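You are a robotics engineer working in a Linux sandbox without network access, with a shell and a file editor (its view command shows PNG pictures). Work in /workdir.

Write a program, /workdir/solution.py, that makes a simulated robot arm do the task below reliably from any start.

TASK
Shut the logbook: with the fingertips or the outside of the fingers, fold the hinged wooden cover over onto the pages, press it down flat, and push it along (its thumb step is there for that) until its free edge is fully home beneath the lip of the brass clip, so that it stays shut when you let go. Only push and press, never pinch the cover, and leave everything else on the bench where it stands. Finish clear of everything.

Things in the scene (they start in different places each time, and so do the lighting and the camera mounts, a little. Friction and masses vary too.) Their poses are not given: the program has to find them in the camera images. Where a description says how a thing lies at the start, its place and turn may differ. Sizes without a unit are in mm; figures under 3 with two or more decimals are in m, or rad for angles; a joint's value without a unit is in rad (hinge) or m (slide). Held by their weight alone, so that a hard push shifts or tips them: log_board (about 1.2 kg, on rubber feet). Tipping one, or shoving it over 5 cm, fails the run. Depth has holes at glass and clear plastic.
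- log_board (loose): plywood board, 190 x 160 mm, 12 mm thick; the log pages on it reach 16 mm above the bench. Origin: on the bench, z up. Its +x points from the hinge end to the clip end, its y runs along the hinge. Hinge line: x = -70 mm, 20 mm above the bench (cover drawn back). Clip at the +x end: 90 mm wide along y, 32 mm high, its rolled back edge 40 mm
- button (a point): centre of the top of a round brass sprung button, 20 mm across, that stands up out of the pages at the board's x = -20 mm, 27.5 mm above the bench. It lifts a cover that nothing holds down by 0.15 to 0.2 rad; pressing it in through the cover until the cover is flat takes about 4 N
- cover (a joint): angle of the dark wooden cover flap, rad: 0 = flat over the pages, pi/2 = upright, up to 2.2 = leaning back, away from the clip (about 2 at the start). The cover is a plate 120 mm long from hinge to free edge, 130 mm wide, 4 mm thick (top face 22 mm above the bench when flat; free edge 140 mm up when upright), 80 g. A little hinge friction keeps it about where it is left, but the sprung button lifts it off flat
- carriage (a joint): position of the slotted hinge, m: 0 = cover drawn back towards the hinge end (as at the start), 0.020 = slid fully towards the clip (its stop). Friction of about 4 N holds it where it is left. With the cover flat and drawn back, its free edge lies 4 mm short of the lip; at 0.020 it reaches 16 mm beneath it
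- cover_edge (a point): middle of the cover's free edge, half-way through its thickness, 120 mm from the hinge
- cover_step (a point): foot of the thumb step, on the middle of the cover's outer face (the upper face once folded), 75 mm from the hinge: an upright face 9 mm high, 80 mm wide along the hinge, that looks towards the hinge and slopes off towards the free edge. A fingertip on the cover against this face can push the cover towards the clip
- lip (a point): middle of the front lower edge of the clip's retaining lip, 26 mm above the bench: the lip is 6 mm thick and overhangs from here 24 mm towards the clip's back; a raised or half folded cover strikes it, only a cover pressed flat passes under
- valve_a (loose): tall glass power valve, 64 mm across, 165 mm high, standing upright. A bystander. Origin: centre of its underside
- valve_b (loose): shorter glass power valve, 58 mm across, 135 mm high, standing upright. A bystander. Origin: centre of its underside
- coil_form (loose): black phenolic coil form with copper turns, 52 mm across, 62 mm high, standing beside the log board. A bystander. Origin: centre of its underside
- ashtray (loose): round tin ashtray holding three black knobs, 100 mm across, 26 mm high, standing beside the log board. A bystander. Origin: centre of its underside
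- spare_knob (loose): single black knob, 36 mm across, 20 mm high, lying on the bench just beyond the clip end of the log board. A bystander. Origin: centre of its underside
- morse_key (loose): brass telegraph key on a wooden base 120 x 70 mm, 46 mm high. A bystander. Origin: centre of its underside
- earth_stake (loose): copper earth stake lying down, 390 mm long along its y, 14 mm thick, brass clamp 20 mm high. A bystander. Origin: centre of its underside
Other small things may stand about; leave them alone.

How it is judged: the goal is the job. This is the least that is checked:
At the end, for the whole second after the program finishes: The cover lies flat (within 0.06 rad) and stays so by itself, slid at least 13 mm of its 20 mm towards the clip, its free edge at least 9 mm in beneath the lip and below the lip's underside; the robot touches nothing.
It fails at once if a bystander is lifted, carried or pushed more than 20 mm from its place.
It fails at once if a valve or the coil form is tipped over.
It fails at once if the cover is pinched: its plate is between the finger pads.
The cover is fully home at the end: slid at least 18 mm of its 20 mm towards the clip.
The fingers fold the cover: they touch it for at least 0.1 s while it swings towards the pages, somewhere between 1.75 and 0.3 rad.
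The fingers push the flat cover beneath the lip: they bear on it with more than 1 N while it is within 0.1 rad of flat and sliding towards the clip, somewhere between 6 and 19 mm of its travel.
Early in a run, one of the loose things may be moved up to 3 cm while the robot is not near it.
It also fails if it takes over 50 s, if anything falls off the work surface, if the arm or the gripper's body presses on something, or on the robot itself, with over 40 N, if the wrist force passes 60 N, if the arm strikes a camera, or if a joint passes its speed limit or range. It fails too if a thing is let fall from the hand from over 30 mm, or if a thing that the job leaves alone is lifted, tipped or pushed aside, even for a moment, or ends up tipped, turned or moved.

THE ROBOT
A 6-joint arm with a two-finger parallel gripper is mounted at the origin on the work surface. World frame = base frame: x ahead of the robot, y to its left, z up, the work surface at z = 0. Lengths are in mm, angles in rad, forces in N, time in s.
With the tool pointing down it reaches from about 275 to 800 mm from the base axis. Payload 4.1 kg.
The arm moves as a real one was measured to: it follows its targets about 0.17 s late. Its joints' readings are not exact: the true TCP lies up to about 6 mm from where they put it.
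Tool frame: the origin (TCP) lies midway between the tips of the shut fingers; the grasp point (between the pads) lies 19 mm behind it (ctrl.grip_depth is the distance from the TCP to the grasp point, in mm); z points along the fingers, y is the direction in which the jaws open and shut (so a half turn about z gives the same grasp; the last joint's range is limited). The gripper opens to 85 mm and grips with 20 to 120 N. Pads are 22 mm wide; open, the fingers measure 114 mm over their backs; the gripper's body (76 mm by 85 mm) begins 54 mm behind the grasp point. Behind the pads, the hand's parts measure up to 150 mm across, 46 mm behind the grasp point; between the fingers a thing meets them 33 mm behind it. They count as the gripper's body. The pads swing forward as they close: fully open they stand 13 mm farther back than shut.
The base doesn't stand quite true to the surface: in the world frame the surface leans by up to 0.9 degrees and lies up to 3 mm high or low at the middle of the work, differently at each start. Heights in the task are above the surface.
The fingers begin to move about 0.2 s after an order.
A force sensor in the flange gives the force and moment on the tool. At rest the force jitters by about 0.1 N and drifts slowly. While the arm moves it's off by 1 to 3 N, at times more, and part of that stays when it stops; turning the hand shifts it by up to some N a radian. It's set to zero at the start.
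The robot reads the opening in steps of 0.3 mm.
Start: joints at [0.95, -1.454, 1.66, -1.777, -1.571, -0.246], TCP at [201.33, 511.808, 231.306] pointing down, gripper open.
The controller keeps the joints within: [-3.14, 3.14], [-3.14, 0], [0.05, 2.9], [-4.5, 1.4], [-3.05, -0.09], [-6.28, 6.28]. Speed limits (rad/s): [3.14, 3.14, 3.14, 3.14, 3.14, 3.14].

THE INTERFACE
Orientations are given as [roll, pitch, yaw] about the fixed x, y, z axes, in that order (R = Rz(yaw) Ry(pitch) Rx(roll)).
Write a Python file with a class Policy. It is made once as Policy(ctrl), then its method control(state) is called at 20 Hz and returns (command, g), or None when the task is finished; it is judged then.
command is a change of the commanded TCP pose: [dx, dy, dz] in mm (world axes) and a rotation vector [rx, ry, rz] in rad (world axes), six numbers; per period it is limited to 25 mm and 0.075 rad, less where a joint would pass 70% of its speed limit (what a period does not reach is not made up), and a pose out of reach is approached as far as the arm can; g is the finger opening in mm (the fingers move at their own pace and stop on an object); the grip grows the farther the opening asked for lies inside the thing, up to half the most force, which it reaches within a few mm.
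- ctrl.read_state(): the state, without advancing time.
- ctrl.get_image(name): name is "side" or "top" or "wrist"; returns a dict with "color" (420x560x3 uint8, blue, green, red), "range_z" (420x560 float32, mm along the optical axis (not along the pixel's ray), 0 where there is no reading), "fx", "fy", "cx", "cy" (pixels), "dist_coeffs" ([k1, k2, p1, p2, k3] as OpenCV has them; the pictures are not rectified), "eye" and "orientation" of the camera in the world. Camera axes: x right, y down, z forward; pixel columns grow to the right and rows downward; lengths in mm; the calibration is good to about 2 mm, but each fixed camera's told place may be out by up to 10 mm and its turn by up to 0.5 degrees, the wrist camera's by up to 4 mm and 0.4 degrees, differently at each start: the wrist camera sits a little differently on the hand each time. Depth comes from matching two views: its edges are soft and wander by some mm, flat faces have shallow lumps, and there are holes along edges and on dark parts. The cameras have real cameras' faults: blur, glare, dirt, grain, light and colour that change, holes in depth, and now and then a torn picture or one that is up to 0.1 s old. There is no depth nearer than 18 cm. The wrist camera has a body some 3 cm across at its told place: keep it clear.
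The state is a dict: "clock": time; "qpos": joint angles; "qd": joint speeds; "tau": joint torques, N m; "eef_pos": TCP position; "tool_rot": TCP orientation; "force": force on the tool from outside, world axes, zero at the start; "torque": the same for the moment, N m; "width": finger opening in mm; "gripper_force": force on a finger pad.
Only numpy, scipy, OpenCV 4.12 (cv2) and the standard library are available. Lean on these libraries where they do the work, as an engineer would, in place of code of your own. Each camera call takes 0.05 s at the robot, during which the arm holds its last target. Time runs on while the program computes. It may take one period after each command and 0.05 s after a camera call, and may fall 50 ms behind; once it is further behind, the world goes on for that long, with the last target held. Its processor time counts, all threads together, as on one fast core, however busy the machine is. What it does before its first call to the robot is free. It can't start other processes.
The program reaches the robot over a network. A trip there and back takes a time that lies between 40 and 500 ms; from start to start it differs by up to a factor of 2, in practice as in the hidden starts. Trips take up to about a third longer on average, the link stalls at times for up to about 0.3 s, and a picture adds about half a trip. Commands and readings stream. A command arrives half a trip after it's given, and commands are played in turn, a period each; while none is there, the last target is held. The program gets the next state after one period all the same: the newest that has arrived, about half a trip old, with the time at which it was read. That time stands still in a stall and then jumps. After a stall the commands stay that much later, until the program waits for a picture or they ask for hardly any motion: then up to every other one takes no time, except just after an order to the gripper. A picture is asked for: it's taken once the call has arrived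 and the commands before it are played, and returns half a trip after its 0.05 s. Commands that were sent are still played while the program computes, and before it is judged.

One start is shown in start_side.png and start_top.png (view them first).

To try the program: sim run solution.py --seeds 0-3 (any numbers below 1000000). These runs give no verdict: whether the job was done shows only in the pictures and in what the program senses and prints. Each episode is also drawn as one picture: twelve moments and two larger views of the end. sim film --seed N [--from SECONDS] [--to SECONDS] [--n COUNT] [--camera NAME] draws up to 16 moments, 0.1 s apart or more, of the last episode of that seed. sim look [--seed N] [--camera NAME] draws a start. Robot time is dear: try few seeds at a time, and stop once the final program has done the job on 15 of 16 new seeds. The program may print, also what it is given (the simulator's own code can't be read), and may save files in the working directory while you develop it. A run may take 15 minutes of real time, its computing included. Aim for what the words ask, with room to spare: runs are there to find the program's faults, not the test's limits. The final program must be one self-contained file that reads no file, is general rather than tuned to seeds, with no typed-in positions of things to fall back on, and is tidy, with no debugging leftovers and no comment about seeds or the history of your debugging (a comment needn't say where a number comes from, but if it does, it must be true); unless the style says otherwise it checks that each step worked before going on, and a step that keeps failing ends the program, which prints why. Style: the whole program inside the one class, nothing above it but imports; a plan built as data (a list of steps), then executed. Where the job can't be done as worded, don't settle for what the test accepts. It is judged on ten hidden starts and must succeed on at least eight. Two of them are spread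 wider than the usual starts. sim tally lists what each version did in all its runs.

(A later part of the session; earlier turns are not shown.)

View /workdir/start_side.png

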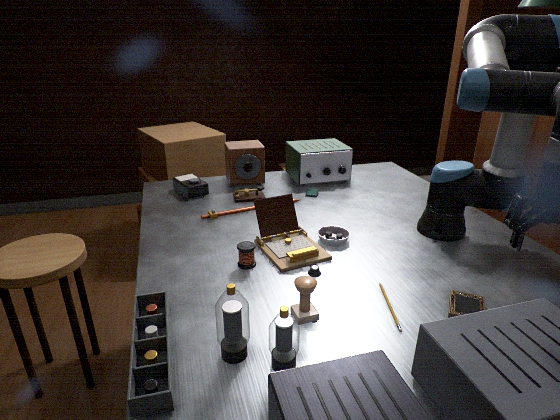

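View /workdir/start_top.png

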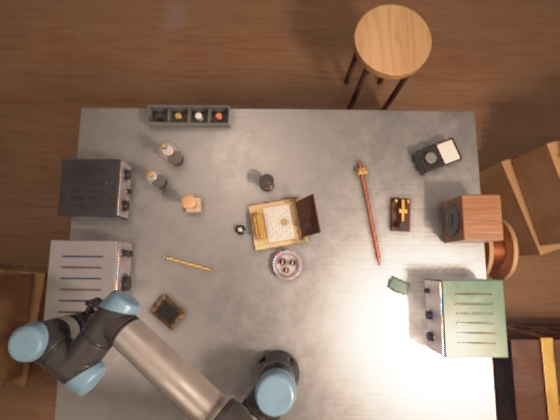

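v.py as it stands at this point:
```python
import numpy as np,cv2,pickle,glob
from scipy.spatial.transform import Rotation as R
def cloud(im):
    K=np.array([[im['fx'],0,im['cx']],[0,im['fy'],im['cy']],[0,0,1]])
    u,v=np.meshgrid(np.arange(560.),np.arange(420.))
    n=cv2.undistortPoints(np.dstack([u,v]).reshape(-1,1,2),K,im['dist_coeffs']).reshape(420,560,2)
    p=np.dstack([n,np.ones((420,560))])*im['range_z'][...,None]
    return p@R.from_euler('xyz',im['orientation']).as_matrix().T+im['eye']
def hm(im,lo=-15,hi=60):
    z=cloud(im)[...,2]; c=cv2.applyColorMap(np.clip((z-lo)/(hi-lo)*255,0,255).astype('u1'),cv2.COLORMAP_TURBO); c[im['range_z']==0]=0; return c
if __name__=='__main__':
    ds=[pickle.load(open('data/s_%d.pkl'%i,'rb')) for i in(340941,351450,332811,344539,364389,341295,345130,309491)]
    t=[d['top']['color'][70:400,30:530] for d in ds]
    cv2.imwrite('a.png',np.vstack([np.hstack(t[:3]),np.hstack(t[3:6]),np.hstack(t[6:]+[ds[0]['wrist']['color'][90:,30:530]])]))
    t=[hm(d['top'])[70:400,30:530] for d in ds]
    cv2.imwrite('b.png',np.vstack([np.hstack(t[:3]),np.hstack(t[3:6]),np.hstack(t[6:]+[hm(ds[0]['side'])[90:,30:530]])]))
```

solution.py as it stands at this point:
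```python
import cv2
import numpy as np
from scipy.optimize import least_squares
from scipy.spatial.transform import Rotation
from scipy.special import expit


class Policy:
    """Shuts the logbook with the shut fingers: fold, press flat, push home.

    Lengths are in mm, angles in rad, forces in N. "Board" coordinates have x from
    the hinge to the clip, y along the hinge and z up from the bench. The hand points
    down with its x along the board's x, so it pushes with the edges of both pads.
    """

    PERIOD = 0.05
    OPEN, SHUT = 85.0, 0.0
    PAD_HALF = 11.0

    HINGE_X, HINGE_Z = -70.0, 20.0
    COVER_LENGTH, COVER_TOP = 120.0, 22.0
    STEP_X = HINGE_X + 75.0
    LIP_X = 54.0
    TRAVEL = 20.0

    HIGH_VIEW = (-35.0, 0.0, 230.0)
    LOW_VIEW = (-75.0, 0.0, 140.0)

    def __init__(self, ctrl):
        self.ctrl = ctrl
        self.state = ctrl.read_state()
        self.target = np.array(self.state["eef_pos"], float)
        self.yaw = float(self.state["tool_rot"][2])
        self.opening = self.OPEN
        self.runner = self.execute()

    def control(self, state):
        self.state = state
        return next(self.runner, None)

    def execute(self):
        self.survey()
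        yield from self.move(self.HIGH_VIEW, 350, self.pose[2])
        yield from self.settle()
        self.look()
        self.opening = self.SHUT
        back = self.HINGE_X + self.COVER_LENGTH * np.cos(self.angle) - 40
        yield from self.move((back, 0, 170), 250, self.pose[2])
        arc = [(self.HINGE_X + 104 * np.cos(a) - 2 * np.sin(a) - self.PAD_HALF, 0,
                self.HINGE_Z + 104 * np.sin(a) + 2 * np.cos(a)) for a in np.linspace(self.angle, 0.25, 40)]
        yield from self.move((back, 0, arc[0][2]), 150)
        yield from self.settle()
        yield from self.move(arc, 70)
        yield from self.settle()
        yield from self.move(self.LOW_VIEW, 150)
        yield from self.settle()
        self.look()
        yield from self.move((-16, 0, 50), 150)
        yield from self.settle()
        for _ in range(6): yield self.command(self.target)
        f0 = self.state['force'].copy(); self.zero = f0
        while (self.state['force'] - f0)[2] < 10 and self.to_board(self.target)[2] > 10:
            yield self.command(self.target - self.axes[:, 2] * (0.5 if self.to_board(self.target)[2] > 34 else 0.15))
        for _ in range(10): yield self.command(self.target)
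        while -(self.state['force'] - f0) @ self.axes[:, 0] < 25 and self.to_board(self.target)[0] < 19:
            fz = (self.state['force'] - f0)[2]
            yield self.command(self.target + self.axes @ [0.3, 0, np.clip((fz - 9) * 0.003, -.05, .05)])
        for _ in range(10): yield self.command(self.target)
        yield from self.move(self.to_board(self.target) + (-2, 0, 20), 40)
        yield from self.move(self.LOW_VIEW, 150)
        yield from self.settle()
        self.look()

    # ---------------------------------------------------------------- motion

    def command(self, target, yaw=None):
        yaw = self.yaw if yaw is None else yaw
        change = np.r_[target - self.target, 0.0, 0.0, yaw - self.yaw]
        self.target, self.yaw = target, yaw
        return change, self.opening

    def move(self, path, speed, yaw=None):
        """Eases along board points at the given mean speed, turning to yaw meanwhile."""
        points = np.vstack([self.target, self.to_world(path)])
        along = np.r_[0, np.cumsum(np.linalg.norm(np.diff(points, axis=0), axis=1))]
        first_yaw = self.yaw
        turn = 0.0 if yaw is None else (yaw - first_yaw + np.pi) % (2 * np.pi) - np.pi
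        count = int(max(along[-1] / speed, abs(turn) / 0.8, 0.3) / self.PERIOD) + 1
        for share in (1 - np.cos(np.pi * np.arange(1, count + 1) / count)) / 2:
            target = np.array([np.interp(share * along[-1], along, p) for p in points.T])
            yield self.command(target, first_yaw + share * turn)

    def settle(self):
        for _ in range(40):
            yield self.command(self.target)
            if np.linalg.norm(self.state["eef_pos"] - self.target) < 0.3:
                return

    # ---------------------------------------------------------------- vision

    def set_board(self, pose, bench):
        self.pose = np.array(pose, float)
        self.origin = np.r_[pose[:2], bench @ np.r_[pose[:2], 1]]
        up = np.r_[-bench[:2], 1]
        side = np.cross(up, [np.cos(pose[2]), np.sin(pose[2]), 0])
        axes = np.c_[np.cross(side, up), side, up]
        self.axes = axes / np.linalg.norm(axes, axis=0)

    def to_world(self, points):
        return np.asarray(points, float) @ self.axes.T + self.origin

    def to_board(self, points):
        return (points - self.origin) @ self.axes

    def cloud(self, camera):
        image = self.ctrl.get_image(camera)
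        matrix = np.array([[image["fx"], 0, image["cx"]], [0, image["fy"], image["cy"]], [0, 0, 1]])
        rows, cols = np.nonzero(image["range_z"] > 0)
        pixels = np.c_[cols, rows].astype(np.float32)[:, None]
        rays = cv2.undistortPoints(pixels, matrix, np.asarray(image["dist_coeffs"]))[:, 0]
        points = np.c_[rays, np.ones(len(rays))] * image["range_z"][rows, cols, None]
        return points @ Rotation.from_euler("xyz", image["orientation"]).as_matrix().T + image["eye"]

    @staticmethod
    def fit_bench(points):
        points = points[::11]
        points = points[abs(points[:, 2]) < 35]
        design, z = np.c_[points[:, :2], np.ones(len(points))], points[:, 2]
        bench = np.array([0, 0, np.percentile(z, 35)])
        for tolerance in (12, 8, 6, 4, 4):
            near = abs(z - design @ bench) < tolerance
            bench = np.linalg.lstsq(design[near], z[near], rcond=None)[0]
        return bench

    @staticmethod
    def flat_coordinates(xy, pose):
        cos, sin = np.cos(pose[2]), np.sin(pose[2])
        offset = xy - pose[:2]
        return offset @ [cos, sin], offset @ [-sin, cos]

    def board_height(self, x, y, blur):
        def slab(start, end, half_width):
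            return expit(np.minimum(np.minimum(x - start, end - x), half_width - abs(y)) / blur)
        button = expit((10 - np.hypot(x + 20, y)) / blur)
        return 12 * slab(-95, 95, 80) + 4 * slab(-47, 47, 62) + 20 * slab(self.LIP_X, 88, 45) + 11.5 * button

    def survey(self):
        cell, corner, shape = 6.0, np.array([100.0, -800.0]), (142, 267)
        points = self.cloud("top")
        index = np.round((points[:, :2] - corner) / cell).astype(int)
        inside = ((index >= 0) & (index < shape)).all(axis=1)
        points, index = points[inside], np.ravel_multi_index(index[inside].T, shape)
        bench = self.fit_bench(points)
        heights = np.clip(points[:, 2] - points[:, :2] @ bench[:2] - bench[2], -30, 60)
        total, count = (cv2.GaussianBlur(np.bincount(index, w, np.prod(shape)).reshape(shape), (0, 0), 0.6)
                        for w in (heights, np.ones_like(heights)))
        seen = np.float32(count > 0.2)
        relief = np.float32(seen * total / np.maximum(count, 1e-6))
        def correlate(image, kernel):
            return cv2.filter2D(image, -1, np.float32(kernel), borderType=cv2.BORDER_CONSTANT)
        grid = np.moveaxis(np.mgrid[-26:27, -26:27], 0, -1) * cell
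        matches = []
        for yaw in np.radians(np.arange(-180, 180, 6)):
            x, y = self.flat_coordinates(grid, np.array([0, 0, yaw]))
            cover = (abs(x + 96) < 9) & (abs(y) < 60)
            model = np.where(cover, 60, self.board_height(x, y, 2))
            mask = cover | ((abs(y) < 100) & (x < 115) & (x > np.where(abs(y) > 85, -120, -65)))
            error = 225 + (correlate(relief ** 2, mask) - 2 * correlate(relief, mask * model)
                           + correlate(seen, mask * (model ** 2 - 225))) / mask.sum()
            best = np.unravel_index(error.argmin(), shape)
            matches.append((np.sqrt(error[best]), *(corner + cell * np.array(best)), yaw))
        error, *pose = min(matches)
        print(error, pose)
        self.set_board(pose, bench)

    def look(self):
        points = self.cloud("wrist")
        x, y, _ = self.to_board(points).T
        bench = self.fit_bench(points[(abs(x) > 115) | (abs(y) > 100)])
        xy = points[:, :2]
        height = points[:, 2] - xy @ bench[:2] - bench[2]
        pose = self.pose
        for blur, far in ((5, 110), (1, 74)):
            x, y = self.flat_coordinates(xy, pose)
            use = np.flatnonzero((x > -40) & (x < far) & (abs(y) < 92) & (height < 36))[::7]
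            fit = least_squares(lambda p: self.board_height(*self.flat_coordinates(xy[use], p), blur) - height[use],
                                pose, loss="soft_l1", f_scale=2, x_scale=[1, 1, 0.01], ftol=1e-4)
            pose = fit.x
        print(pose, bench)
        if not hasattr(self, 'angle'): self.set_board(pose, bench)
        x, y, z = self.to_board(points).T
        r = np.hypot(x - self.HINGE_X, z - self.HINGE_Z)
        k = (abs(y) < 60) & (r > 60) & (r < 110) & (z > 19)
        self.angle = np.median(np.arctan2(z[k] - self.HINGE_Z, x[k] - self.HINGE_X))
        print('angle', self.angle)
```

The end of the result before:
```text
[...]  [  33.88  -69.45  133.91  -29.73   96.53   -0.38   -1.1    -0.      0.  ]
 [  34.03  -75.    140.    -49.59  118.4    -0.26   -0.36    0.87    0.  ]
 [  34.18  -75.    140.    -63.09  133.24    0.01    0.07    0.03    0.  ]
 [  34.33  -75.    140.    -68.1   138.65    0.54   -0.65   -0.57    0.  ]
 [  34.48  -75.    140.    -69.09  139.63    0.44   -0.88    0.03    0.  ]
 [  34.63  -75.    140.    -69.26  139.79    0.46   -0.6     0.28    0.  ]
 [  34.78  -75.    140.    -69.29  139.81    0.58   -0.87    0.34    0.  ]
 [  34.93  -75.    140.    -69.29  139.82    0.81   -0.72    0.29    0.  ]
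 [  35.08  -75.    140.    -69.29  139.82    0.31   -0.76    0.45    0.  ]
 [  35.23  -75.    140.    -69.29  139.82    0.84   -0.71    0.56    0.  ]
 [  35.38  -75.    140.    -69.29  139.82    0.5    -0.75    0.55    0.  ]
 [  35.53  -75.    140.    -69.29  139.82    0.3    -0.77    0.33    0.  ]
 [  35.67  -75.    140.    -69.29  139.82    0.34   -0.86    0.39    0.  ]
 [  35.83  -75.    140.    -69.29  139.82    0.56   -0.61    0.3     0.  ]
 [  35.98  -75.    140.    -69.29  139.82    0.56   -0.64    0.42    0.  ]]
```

```bash
cd /workdir; cat > g.py <<'E'
from v import *
import sys
d=pickle.load(open(sys.argv[1],'rb')); rows=[]
for n,im in d['ims'][1:]:
    if n!='wrist': continue
    p=cloud(im)[im['range_z']>0]; x,y,h=((p-d['origin'])@d['axes']).T
    I=np.full((420,900,3),255,'u1')
    for g in range(-100,120,10): cv2.line(I,((g+110)*4,0),((g+110)*4,600),(200,200,200) if g%50 else (0,0,255))
    for g in range(0,100,10): cv2.line(I,(0,400-g*4),(1100,400-g*4),(200,200,200)if g%50 else (0,0,255))
    k=(abs(y)<30)&(x>-109)&(x<114)&(h>-4)&(h<99); I[(400-h[k]*4).astype(int),((x[k]+110)*4).astype(int)]=0
    rows.append(np.hstack([im['color'][:,80:480],hm(im,-5,45)[:,80:480],I]))
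cv2.imwrite('a.png',np.vstack(rows))
E
python3 g.py data/r_340941.pkl
```

View /workdir/a.png

View /workdir/pics/film_13_0.png

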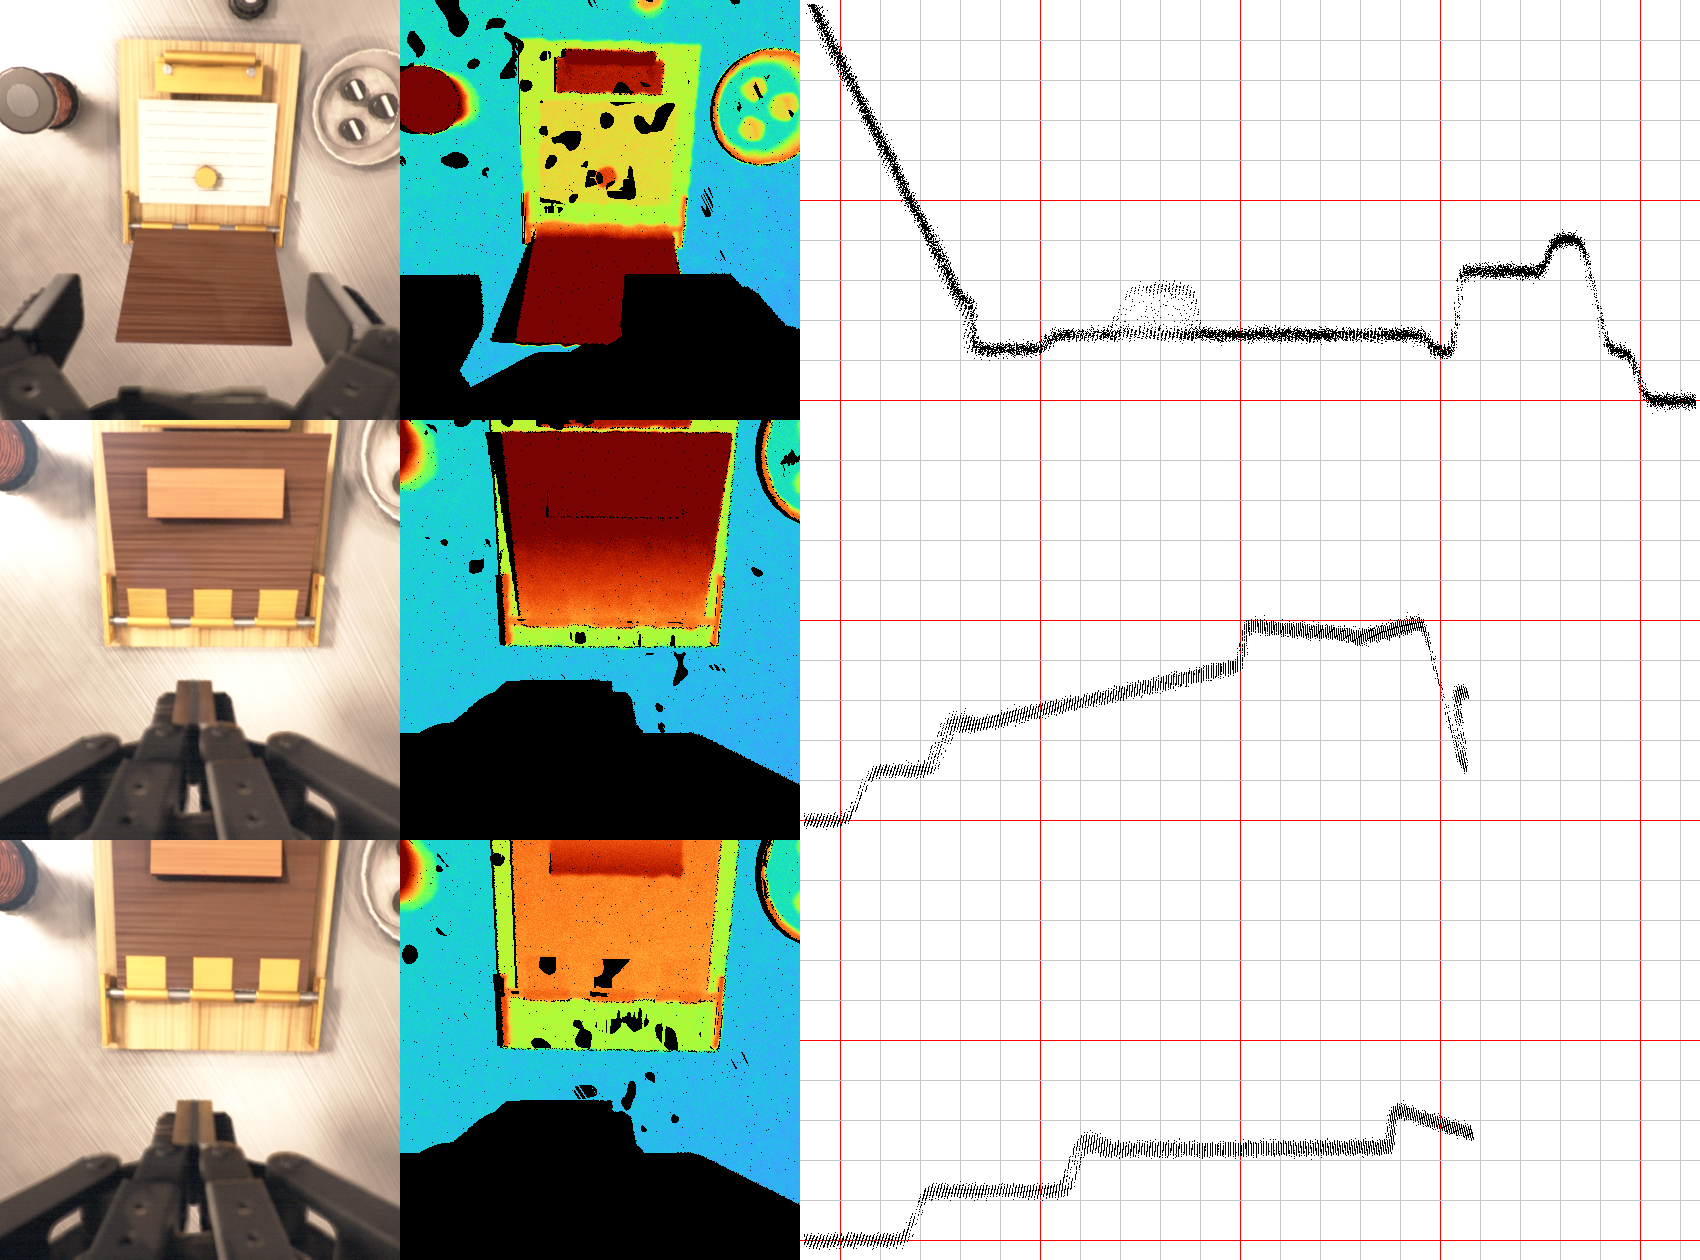

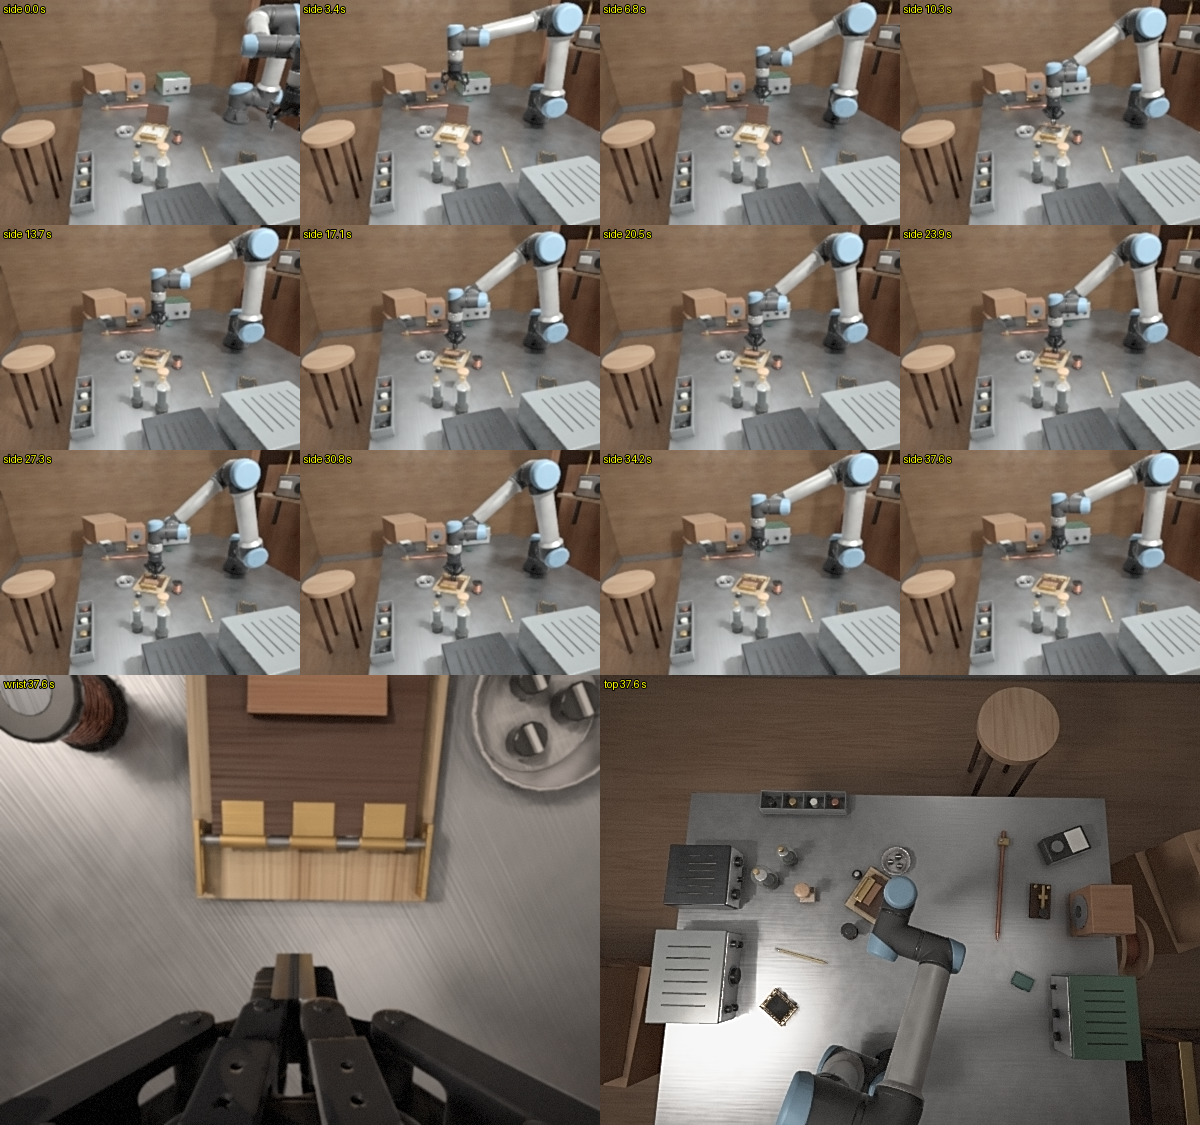

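```bash
cd /workdir; cat > solution.py <<'E'
import cv2
import numpy as np
from scipy.ndimage import gaussian_filter1d
from scipy.optimize import least_squares
from scipy.spatial.transform import Rotation
from scipy.special import expit


class Policy:
    """Shuts the logbook with the shut fingers: fold, press flat, push home, let go.

    Lengths are in mm, angles in rad, forces in N. Board coordinates have x from the
    hinge to the clip, y along the hinge and z up from the bench. The hand points down
    with its x along the board's x, so that it pushes with the edges of both pads.
    """

    class StepFailed(Exception):
        """A step's check did not hold; the message says why."""

    # Robot and schedule
    PERIOD = 0.05
    OPEN, SHUT = 85.0, 0.0
    PAD_HALF_WIDTH = 11.0
    TRIES = 3
    DEADLINE = 46.5

    # Logbook
    HINGE_X, HINGE_Z = -70.0, 20.0
    COVER_LENGTH, COVER_TOP = 120.0, 22.0
    STEP_RADIUS, STEP_HEIGHT = 75.0, 9.0
    LIP_X = 54.0
    TRAVEL = 20.0

    # Where the fingertips go
    FAR_VIEW, NEAR_VIEW = (-30.0, 0.0, 240.0), (-30.0, 0.0, 180.0)
    FOLD_RADIUS, FOLD_END = 104.0, 0.28
    STEP_GAP = 10.0

    # Forces
    FLAT_FORCE = 9.0    # well over the button's spring: the cover is down
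    HOLD_FORCE = 18.0   # also keeps the board's feet from slipping during the push
    JAM_FORCE = 12.0    # more than sliding the cover takes
    BUMP_FORCE = 20.0   # a change this large in a free move is a collision

    def __init__(self, ctrl):
        self.ctrl = ctrl
        self.state = ctrl.read_state()
        self.fresh = True
        self.target = np.array(self.state["eef_pos"], float)
        self.yaw = float(self.state["tool_rot"][2])
        self.opening = self.OPEN
        self.force_zero = np.zeros(3)
        self.pose = self.origin = self.axes = None  # the board: (x, y, yaw), and its frame
        self.angle = self.slide = None              # the cover, as last seen
        self.flat_z = None                          # fingertip height on the flat cover, as felt
        self.runner = self.execute(self.build_plan())

    def control(self, state):
        self.fresh = state["clock"] > self.state["clock"]
        self.state = state
        return next(self.runner, None)

    # ------------------------------------------------------------------ plan

    def build_plan(self):
        """Each step's action checks its own result; "redo" is where to resume if it fails."""
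        return [
            {"name": "find board", "action": self.find_board, "redo": "find board"},
            {"name": "measure board", "action": self.inspect, "redo": "measure board"},
            {"name": "fold cover", "action": self.fold_cover, "redo": "measure board"},
            {"name": "check folded", "action": self.check_folded, "redo": "measure board"},
            {"name": "press flat", "action": self.press_flat, "redo": "check folded"},
            {"name": "meet thumb step", "action": self.meet_thumb_step, "redo": "check folded"},
            {"name": "push home", "action": self.push_home, "redo": "check folded"},
            {"name": "check shut", "action": self.check_shut, "redo": "check folded"},
        ]

    def execute(self, plan):
        names = [step["name"] for step in plan]
        failures = [0] * len(plan)
        index = 0
        while index < len(plan):
            try:
                yield from plan[index]["action"]()
                index += 1
            except self.StepFailed as reason:
                print(f"'{names[index]}' failed: {reason}")
                failures[index] += 1
                yield from self.rise()
                if failures[index] >= self.TRIES or self.state["clock"] > self.DEADLINE:
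                    print(f"Giving up: no tries or no time left for '{names[index]}'.")
                    return
                index = names.index(plan[index]["redo"])
        print(f"Logbook shut: cover at {self.angle:.3f} rad, slid {self.slide:.1f} mm.")

    def require(self, condition, reason):
        if not condition:
            raise self.StepFailed(reason)

    # ----------------------------------------------------------------- steps

    def find_board(self):
        """Searches the bench with the top camera and confirms the find with the wrist camera."""
        points = self.cloud("top")
        centre, reach = np.array([520.0, 0.0]), np.array([420.0, 800.0])
        bench = self.fit_bench(points[(abs(points[:, :2] - centre) < reach).all(axis=1)])
        yaws = np.radians(np.arange(-180, 180, 6))
        self.set_board(self.search_board(points, bench, centre, reach, yaws, is_open=True), bench)
        yield from self.move(self.FAR_VIEW, 280)
        yield from self.settle()
        self.read_logbook()

    def inspect(self):
        """Measures board and cover from above, until two pictures in a row agree."""
        yield from self.rise()
        yield from self.move(self.NEAR_VIEW, 200)
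        yield from self.settle()
        previous, reason = None, "the pictures of the logbook disagree"
        for _ in range(6):
            try:
                reading = self.read_logbook()
            except self.StepFailed as failure:
                reason = str(failure)
                continue
            if previous is not None and (abs(reading - previous) < (2, 2, 0.03, 1)).all():
                self.angle, self.slide = (reading + previous)[2:] / 2
                return
            previous = reading
        raise self.StepFailed(reason)

    def fold_cover(self):
        """Comes down behind the cover and sweeps it round the hinge, down to the button."""
        self.opening = self.SHUT
        if self.angle < self.FOLD_END:
            return
        angles = np.linspace(self.angle, self.FOLD_END, 40)
        arc = np.array([self.cover_point(a, self.FOLD_RADIUS) for a in angles]) - (self.PAD_HALF_WIDTH, 0, 0)
        behind = self.cover_point(self.angle, self.COVER_LENGTH, 30) - (self.PAD_HALF_WIDTH, 0, 0)
        yield from self.move((behind[0], 0, self.NEAR_VIEW[2]), 180)
        yield from self.move((behind[0], 0, max(behind[2] - 5, arc[0, 2])), 120)
        yield from self.settle()
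        self.require(self.state["width"] < 2, "the fingers did not shut")
        yield from self.move(arc, 70)

    def check_folded(self):
        yield from self.inspect()
        self.require(self.angle < 0.45, f"the cover still stands at {self.angle:.2f} rad")

    def press_flat(self):
        """Presses the cover down just behind its thumb step until it bears firmly."""
        x = self.HINGE_X + self.STEP_RADIUS + self.slide - self.STEP_GAP - self.PAD_HALF_WIDTH
        step_top = self.cover_point(self.angle, self.STEP_RADIUS, self.STEP_HEIGHT)[2]
        yield from self.move((x, 0, step_top + 3), 150)
        yield from self.settle()
        forces = []
        for _ in range(4):
            yield self.command(self.target)
            forces.append(self.state["force"])
        self.force_zero = np.mean(forces, axis=0)
        yield from self.move((x, 0, self.COVER_TOP + 7), 30)
        while self.load()[2] < self.FLAT_FORCE:
            self.require(self.fingertip()[2] > self.COVER_TOP - 10, "no cover felt beneath the fingertips")
            yield self.creep(0, -4)
        self.flat_z = self.fingertip()[2]
        self.require(self.flat_z < self.COVER_TOP + 7, "the cover stopped short of flat")

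    def meet_thumb_step(self):
        """Eases off to the button's spring alone, so that the pads can slip up to the step."""
        x, y, _ = self.to_board(self.target)
        yield self.command(self.to_world((x, y, self.flat_z + 0.9)))
        yield from self.wait(0.3)
        yield from self.advance(self.STEP_GAP + 6, speed=5, jump=1.3, lead_in=1.0)
        yield from self.wait(0.2)
        x, y, _ = self.to_board(self.target)
        yield from self.glide(self.to_world((x, y, self.flat_z - 1.3)), 6)
        yield from self.wait(0.4)
        while self.load()[2] < self.FLAT_FORCE:
            self.require(self.fingertip()[2] > self.flat_z - 3, "the fingertips lost the cover")
            yield self.creep(0, -2)

    def push_home(self):
        """Holds the cover down and pushes until its stop is felt or its travel is used up."""
        start = self.fingertip()[0]
        remaining = max(self.TRAVEL - self.slide, 0)
        yield from self.advance(remaining + 2, speed=4, jump=3.0, lead_in=1.0, press=self.HOLD_FORCE)
        moved = self.fingertip()[0] - start
        self.require(moved > remaining - 14, f"the cover jammed after {moved:.1f} mm")

    def check_shut(self):
        yield from self.inspect()
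        self.require(abs(self.angle) < 0.055, f"the cover sprang up to {self.angle:.2f} rad")
        self.require(self.slide > self.TRAVEL - 1.2, f"the cover has slid only {self.slide:.1f} mm")

    # ---------------------------------------------------------------- motion

    def command(self, target, yaw=None):
        """One period's command, taking the commanded pose to a world position and yaw."""
        yaw = self.yaw if yaw is None else yaw
        change = np.r_[target - self.target, 0.0, 0.0, yaw - self.yaw]
        self.target, self.yaw = target, yaw
        return change, self.opening

    def wait(self, seconds):
        for _ in range(round(seconds / self.PERIOD)):
            yield self.command(self.target)

    def glide(self, path, speed, turn=0.0):
        """Eases along world points at the given mean speed, turning the hand meanwhile."""
        points, first_yaw = np.vstack([self.target, path]), self.yaw
        along = np.r_[0, np.cumsum(np.linalg.norm(np.diff(points, axis=0), axis=1))]
        count = int(max(along[-1] / speed, abs(turn) / 0.8, 0.2) / self.PERIOD) + 1
        for share in (1 - np.cos(np.pi * np.arange(1, count + 1) / count)) / 2:
            target = np.array([np.interp(share * along[-1], along, axis) for axis in points.T])
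            yield self.command(target, first_yaw + share * turn)

    def move(self, path, speed):
        """Follows board points with the hand squared to the board; fails on a collision."""
        turn = (self.pose[2] - self.yaw + np.pi) % (2 * np.pi) - np.pi
        allowed = np.linalg.norm(self.state["force"]) + self.BUMP_FORCE
        for command in self.glide(self.to_world(path), speed, turn):
            yield command
            self.require(np.linalg.norm(self.state["force"]) < allowed, "the hand ran into something")
            self.require(self.state["clock"] < self.DEADLINE, "out of time")

    def rise(self):
        """Lifts the hand straight up to viewing height, clear of everything."""
        if self.pose is not None:
            x, y, z = self.to_board(self.target)
            if z < self.NEAR_VIEW[2] - 5:
                yield from self.glide(self.to_world((x, y, self.NEAR_VIEW[2])), 160)

    def settle(self):
        """Waits for the arm to arrive; if it does not, takes its actual pose as the target."""
        for _ in range(round(2.0 / self.PERIOD)):
            yield self.command(self.target)
            if np.linalg.norm(self.state["eef_pos"] - self.target) < 0.3:
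                return
        self.target, self.yaw = np.array(self.state["eef_pos"], float), float(self.state["tool_rot"][2])
        raise self.StepFailed("the arm did not reach its target")

    def creep(self, forward, up):
        """One period of slow motion in contact (mm/s); none while the readings are stalled."""
        self.require(self.state["clock"] < self.DEADLINE, "out of time")
        return self.command(self.target + self.axes @ (forward, 0, up) * self.PERIOD * self.fresh)

    def advance(self, distance, speed, jump, lead_in, press=None):
        """Creeps towards the clip until the drag jumps over its steady level, or for distance."""
        start = self.fingertip()[0]
        drags = []
        while self.to_board(self.target)[0] - start < distance:
            drag, down = -self.load()[0], self.load()[2]
            if self.fresh and self.fingertip()[0] - start > lead_in:
                drags.append(drag)
            jumped = len(drags) > 7 and min(drags[-2:]) > np.median(drags[-20:-2]) + jump
            if jumped or drag > self.JAM_FORCE:
                lead = self.to_board(self.target)[0] - self.fingertip()[0]
                yield self.command(self.target - lead * self.axes[:, 0])
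                return
            yield self.creep(speed, 0 if press is None else np.clip(0.08 * (down - press), -1, 1))
        yield from self.wait(0.3)

    # -------------------------------------------------------------- geometry

    def set_board(self, pose, bench):
        self.pose = np.array(pose, float)
        self.origin = np.r_[pose[:2], bench @ np.r_[pose[:2], 1]]
        up = np.r_[-bench[:2], 1]
        side = np.cross(up, [np.cos(pose[2]), np.sin(pose[2]), 0])
        axes = np.c_[np.cross(side, up), side, up]
        self.axes = axes / np.linalg.norm(axes, axis=0)

    def to_world(self, points):
        return np.asarray(points, float) @ self.axes.T + self.origin

    def to_board(self, points):
        return (points - self.origin) @ self.axes

    def fingertip(self):
        return self.to_board(self.state["eef_pos"])

    def load(self):
        """Contact force on the fingers, in the board's axes."""
        return (self.state["force"] - self.force_zero) @ self.axes

    def cover_point(self, angle, radius, above=0.0):
        """Board point off the drawn-back cover's outer face, at a radius from the hinge."""
        out = self.COVER_TOP - self.HINGE_Z + above
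        cos, sin = np.cos(angle), np.sin(angle)
        return np.array([self.HINGE_X + radius * cos - out * sin, 0, self.HINGE_Z + radius * sin + out * cos])

    @staticmethod
    def plan_view(points, pose):
        """The x and y of world points for a board at pose (x, y, yaw)."""
        cos, sin = np.cos(pose[2]), np.sin(pose[2])
        offset = points[..., :2] - pose[:2]
        return offset @ [cos, sin], offset @ [-sin, cos]

    def board_height(self, x, y, blur):
        """Height map of board, pages, clip and rolled edge; far edges include their depth shadow."""
        def slab(start, end, half_width):
            return expit(np.minimum(np.minimum(x - start, end - x), half_width - abs(y)) / blur)

        return (12 * slab(-95, 98, 81) + 4 * slab(-47, 47, 62)
                + 20 * slab(self.LIP_X, 89, 46) + 8 * slab(76, 87, 41))

    # ---------------------------------------------------------------- vision

    def cloud(self, camera):
        """World points from a new depth picture."""
        image = self.ctrl.get_image(camera)
        rows, cols = np.nonzero(image["range_z"] > 0)
        self.require(len(rows) > 20000, f"hardly any depth from the {camera} camera")
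        matrix = np.array([[image["fx"], 0, image["cx"]], [0, image["fy"], image["cy"]], [0, 0, 1]])
        pixels = np.c_[cols, rows].astype(np.float32)[:, None]
        rays = cv2.undistortPoints(pixels, matrix, np.asarray(image["dist_coeffs"]))[:, 0]
        points = np.c_[rays, np.ones(len(rays))] * image["range_z"][rows, cols, None]
        return points @ Rotation.from_euler("xyz", image["orientation"]).as_matrix().T + image["eye"]

    def fit_bench(self, points):
        """The plane z = a x + b y + c through the bare bench, as (a, b, c)."""
        points = points[abs(points[:, 2]) < 35][::11]
        self.require(len(points) > 300, "the bench is not in view")
        design, z = np.c_[points[:, :2], np.ones(len(points))], points[:, 2]
        bench = np.array([0, 0, np.percentile(z, 35)])
        for tolerance in (12, 8, 6, 4, 4):
            near = abs(z - design @ bench) < tolerance
            bench = np.linalg.lstsq(design[near], z[near], rcond=None)[0]
        return bench

    @staticmethod
    def above_bench(points, bench):
        return points[:, 2] - points[:, :2] @ bench[:2] - bench[2]

    def beside_cover(self, x, y):
        """Mask of the board's parts, and the bench round them, that the cover never hides."""
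        return (x > -35) & (x < 112) & (abs(y) < 96) & ((x > self.LIP_X + 4) | (abs(y) > 71))

    def search_board(self, points, bench, centre, reach, yaws, is_open):
        """Rough board pose: the best match of its height map within reach of a centre."""
        cell, tall, unseen_cost = 6.0, 60.0, 15.0 ** 2
        edges = [np.arange(c - r, c + r + cell, cell) for c, r in zip(centre, reach)]
        heights = np.clip(self.above_bench(points, bench), -30, tall)
        total, count = (cv2.GaussianBlur(np.histogram2d(*points[:, :2].T, edges, weights=w)[0], (0, 0), 0.6)
                        for w in (heights, None))
        seen = count > 0.2
        relief = seen * total / np.maximum(count, 1e-6)

        def correlate(image, kernel):
            return cv2.filter2D(np.float32(image), -1, np.float32(kernel), borderType=cv2.BORDER_CONSTANT)

        grid = np.moveaxis(np.mgrid[-26:27, -26:27], 0, -1) * cell
        matches = []
        for yaw in yaws:
            x, y = self.plan_view(grid, (0, 0, yaw))
            model, mask = self.board_height(x, y, 2), self.beside_cover(x, y)
            if is_open:
                cover = (abs(x + 96) < 9) & (abs(y) < 60)
                model[cover] = tall
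                mask |= cover | ((abs(x) < 65) & (abs(y) < 96))
            cost = unseen_cost + (correlate(relief ** 2, mask) - 2 * correlate(relief, mask * model)
                                  + correlate(seen, mask * (model ** 2 - unseen_cost))) / mask.sum()
            i, j = np.unravel_index(cost.argmin(), cost.shape)
            matches.append((cost[i, j], edges[0][i] + cell / 2, edges[1][j] + cell / 2, yaw))
        cost, *pose = min(matches)
        self.require(cost < 10.0 ** 2, "nothing in view has the log board's shape")
        return np.array(pose)

    def refine_board(self, points, bench, pose):
        """Least-squares fit of the board's height map, from a rough pose."""
        for blur in (3, 1):
            near = points[self.beside_cover(*self.plan_view(points, pose))]
            self.require(len(near) > 1000, "too little of the log board is in view")
            heights = self.above_bench(near, bench)
            fit = least_squares(lambda p: self.board_height(*self.plan_view(near, p), blur) - heights,
                                pose, loss="soft_l1", f_scale=2, x_scale=(1, 1, 0.01), ftol=1e-4)
            pose = fit.x
        self.require(np.mean(abs(fit.fun) < 4) > 0.7, "the wrist picture does not fit the log board")
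        return pose

    def read_logbook(self):
        """Updates the board's frame from a wrist picture; returns (x, y, cover angle, cover slide)."""
        points = self.cloud("wrist")
        sparse = points[::3]
        bench = self.fit_bench(points[np.linalg.norm(points[:, :2] - self.pose[:2], axis=1) > 125])
        yaws = self.pose[2] + np.radians(np.arange(-20, 21, 5))
        rough = self.search_board(sparse, bench, self.pose[:2], (200, 200), yaws, is_open=False)
        self.set_board(self.refine_board(sparse, bench, rough), bench)
        points = self.to_board(points)
        angle = self.cover_angle(points)
        return np.r_[self.pose[:2], angle, self.cover_slide(points, angle) if angle < 0.5 else 0.0]

    def cover_angle(self, points):
        """Slope of the cover plate in board points, leaving out the thumb step."""
        x, y, z = points.T
        radius = np.hypot(x - self.HINGE_X, z - self.HINGE_Z)
        plate = (abs(y) < 58) & (radius > 35) & (radius < 110) & (z > 19) & ((abs(y) > 45) | (x < -35))
        self.require(plate.sum() > 300, "the cover is not in view")
        dx, dz = cv2.fitLine(np.float32(np.c_[x, z][plate][::3]), cv2.DIST_HUBER, 0, 0.01, 0.001)[:2, 0]
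        return (np.arctan2(dz, dx) + 0.5) % np.pi - 0.5

    def cover_slide(self, points, angle):
        """The folded cover's travel, from its thumb step; measured against the lip when flat."""
        drawn_back = self.cover_point(angle, self.STEP_RADIUS, self.STEP_HEIGHT)[0]
        slide = self.rising_edge(points, drawn_back - 8, drawn_back + self.TRAVEL + 8) - drawn_back
        if angle < 0.08:
            slide -= self.rising_edge(points, self.LIP_X - 8, self.LIP_X + 8) - self.LIP_X
        return max(slide, 0.0)

    def rising_edge(self, points, start, end):
        """The x between start and end at which the board's centre strip rises most steeply."""
        pitch = 0.1
        strip = points[(abs(points[:, 1]) < 30) & (points[:, 0] > start - 4) & (points[:, 0] < end + 4)]
        self.require(len(strip) > 300, "no depth at the thumb step or the lip")
        strip = strip[strip[:, 0].argsort()]
        xs = np.arange(start, end, pitch)
        profile = np.interp(xs, strip[:, 0], gaussian_filter1d(strip[:, 2], 5))
        return xs[gaussian_filter1d(profile, 1.2 / pitch, order=1, mode="nearest").argmax()]
E
cat > tail.txt <<'E'


import pickle
Base=Policy
class Spy:
    def __init__(s,c): s.c=c; s.ims=[]
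    def read_state(s): return s.c.read_state()
    def get_image(s,n):
        im=s.c.get_image(n); s.ims.append((n,im)); return im
class Policy(Base):
    def __init__(s,c):
        s.log=[]; s.k=0; Base.__init__(s,Spy(c))
    def build_plan(s):
        P=Base.build_plan(s)
        def wrap(i,a,n):
            def f():
                s.k=i
                yield from a()
                if i in(4,5,6): print(' ',n,round(s.state['clock'],1),s.fingertip().round(1),s.load().round(1))
            return f
        for i,p in enumerate(P): p['action']=wrap(i,p['action'],p['name'])
        return P
    def read_logbook(s):
        r=Base.read_logbook(s); print('  look %.1f'%s.state['clock'],'%.1f %.1f a=%.3f s=%.1f'%tuple(r),'yaw %.3f'%s.pose[2]); return r
    def control(s,st):
        r=Base.control(s,st)
        if s.axes is not None:
            s.log.append(np.r_[st['clock'],s.to_board(s.target),s.fingertip(),s.load(),s.k])
        if r is None:
            s.ctrl.get_image('top')
            n='data/r_%d.pkl'%(s.ctrl.ims[0][1]['eye'][0]*1000); print(n)
            pickle.dump(dict(log=np.array(s.log),ims=s.ctrl.ims,origin=s.origin,axes=s.axes,pose=s.pose),open(n,'wb'))
        return r
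E
cat > pl.py <<'E'
from v import *
import os,sys
fs=sorted(glob.glob('data/r_*'),key=os.path.getmtime)[-int(sys.argv[1]):]; out=[]
for f in fs:
    L=pickle.load(open(f,'rb'))['log']; L=L[L[:,10]>=2]; I=np.full((260,1700,3),255,'u1')
    for g in range(-5,30,5): cv2.line(I,(0,220-g*8),(1700,220-g*8),(200,200,200) if g else (0,0,0))
    for i in np.flatnonzero(np.diff(L[:,10])): cv2.line(I,(int(i*3.5),0),(int(i*3.5),260),(0,160,0))
    for v,c in((-L[:,7],(0,0,255)),(L[:,9],(255,0,0))): cv2.polylines(I,[np.c_[np.arange(len(L))*3.5,220-v*8].astype('i4')],False,c)
    cv2.putText(I,f,(5,20),0,.6,(0,0,0)); out.append(I)
cv2.imwrite('b.png',np.vstack(out))
E
cat solution.py tail.txt > dev.py; sim run dev.py --seeds 0-3; python3 pl.py 4
```

View /workdir/b.png

```text
seed 0: ran (30.36 s, 0.78 s of it while the program computed)
  peaks (forces smoothed over 0.04 s; joint_speed as a share of its limit): {'wrist_N': 23.92, 'joint_speed': 0.3}
  printed:
      look 3.3 550.7 34.9 a=2.034 s=0.0 yaw 1.019
      look 4.2 551.5 35.0 a=2.032 s=0.0 yaw 1.024
      look 4.2 551.6 35.0 a=2.032 s=0.0 yaw 1.024
      look 11.0 551.6 34.8 a=0.228 s=0.0 yaw 1.024
      look 11.0 551.7 35.0 a=0.226 s=0.0 yaw 1.026
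      press flat 16.4 [-15.6  -0.3  19.4] [0.9 3.  9.2]
      meet thumb step 20.7 [-2.8 -0.4 18.9] [-0.8  2.7 11.8]
      push home 26.4 [17.  -0.7 18.2] [-12.7   4.7  18.8]
      look 28.4 552.0 35.1 a=0.026 s=19.2 yaw 1.025
      look 28.4 551.9 35.2 a=0.022 s=19.2 yaw 1.024
    Logbook shut: cover at 0.024 rad, slid 19.2 mm.
    data/r_340941.pkl
seed 1: ran (29.6 s, 0.81 s of it while the program computed)
  peaks (forces smoothed over 0.04 s; joint_speed as a share of its limit): {'wrist_N': 19.83, 'joint_speed': 0.5}
  printed:
      look 3.1 553.0 93.1 a=1.852 s=0.0 yaw 2.042
      look 4.0 552.8 94.0 a=1.857 s=0.0 yaw 2.045
      look 4.0 552.7 94.1 a=1.857 s=0.0 yaw 2.043
      look 10.5 552.8 93.9 a=0.226 s=0.0 yaw 2.042
      look 10.5 552.9 93.8 a=0.226 s=0.0 yaw 2.043
      press flat 15.8 [-15.8  -0.3  19.8] [ 5.5  3.3 10.5]
      meet thumb step 20.1 [-3.3 -0.4 19.3] [ 4.2  4.7 13.5]
      push home 25.9 [17.  -0.6 18.8] [-9.9  3.8 15.8]
      look 27.7 551.7 95.7 a=0.026 s=19.8 yaw 2.043
      look 27.7 551.7 95.8 a=0.027 s=19.7 yaw 2.044
    Logbook shut: cover at 0.026 rad, slid 19.7 mm.
    data/r_351450.pkl
seed 2: ran (29.42 s, 0.7 s of it while the program computed)
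  peaks (forces smoothed over 0.04 s; joint_speed as a share of its limit): {'wrist_N': 23.46, 'joint_speed': 0.3}
  printed:
      look 3.2 551.7 33.5 a=1.954 s=0.0 yaw 1.101
      look 4.1 551.4 34.0 a=1.960 s=0.0 yaw 1.096
      look 4.1 551.7 33.9 a=1.960 s=0.0 yaw 1.099
      look 10.6 551.5 33.9 a=0.227 s=0.0 yaw 1.096
      look 10.6 551.6 33.9 a=0.224 s=0.0 yaw 1.096
      press flat 15.6 [-15.6  -0.2  20.5] [2.8 3.2 9.7]
      meet thumb step 20.3 [-1.9 -0.4 19.9] [-0.9  4.  11.5]
      push home 25.8 [18.3 -0.5 19.2] [-12.5   5.9  18.4]
      look 27.7 551.6 34.0 a=0.026 s=19.1 yaw 1.097
      look 27.7 551.5 34.3 a=0.029 s=19.4 yaw 1.091
    Logbook shut: cover at 0.028 rad, slid 19.2 mm.
    data/r_332811.pkl
seed 3: ran (29.1 s, 0.75 s of it while the program computed)
  peaks (forces smoothed over 0.04 s; joint_speed as a share of its limit): {'wrist_N': 19.7, 'joint_speed': 0.39}
  printed:
      look 3.5 574.1 -12.0 a=1.784 s=0.0 yaw 1.638
      look 4.4 574.6 -11.7 a=1.783 s=0.0 yaw 1.638
      look 4.4 574.5 -11.6 a=1.781 s=0.0 yaw 1.639
      look 10.8 574.4 -11.7 a=0.225 s=0.0 yaw 1.637
      look 10.8 574.5 -11.7 a=0.225 s=0.0 yaw 1.636
      press flat 16.4 [-15.7  -0.3  18.8] [ 3.4  2.3 10. ]
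      meet thumb step 19.5 [-9.  -0.4 18.3] [ 3.7  3.5 14.1]
      push home 25.4 [11.8 -0.6 17.8] [-8.4  5.3 16.9]
      look 27.2 574.6 -11.9 a=-0.002 s=19.5 yaw 1.638
      look 27.2 574.8 -11.8 a=-0.006 s=19.8 yaw 1.642
    Logbook shut: cover at -0.004 rad, slid 19.6 mm.
    data/r_344539.pkl
seed 0 drawn, picture: /workdir/pics/film_17_0.png
seed 1 drawn, picture: /workdir/pics/film_17_1.png
seed 2 drawn, picture: /workdir/pics/film_17_2.png
seed 3 drawn, picture: /workdir/pics/film_17_3.png
4 run
```

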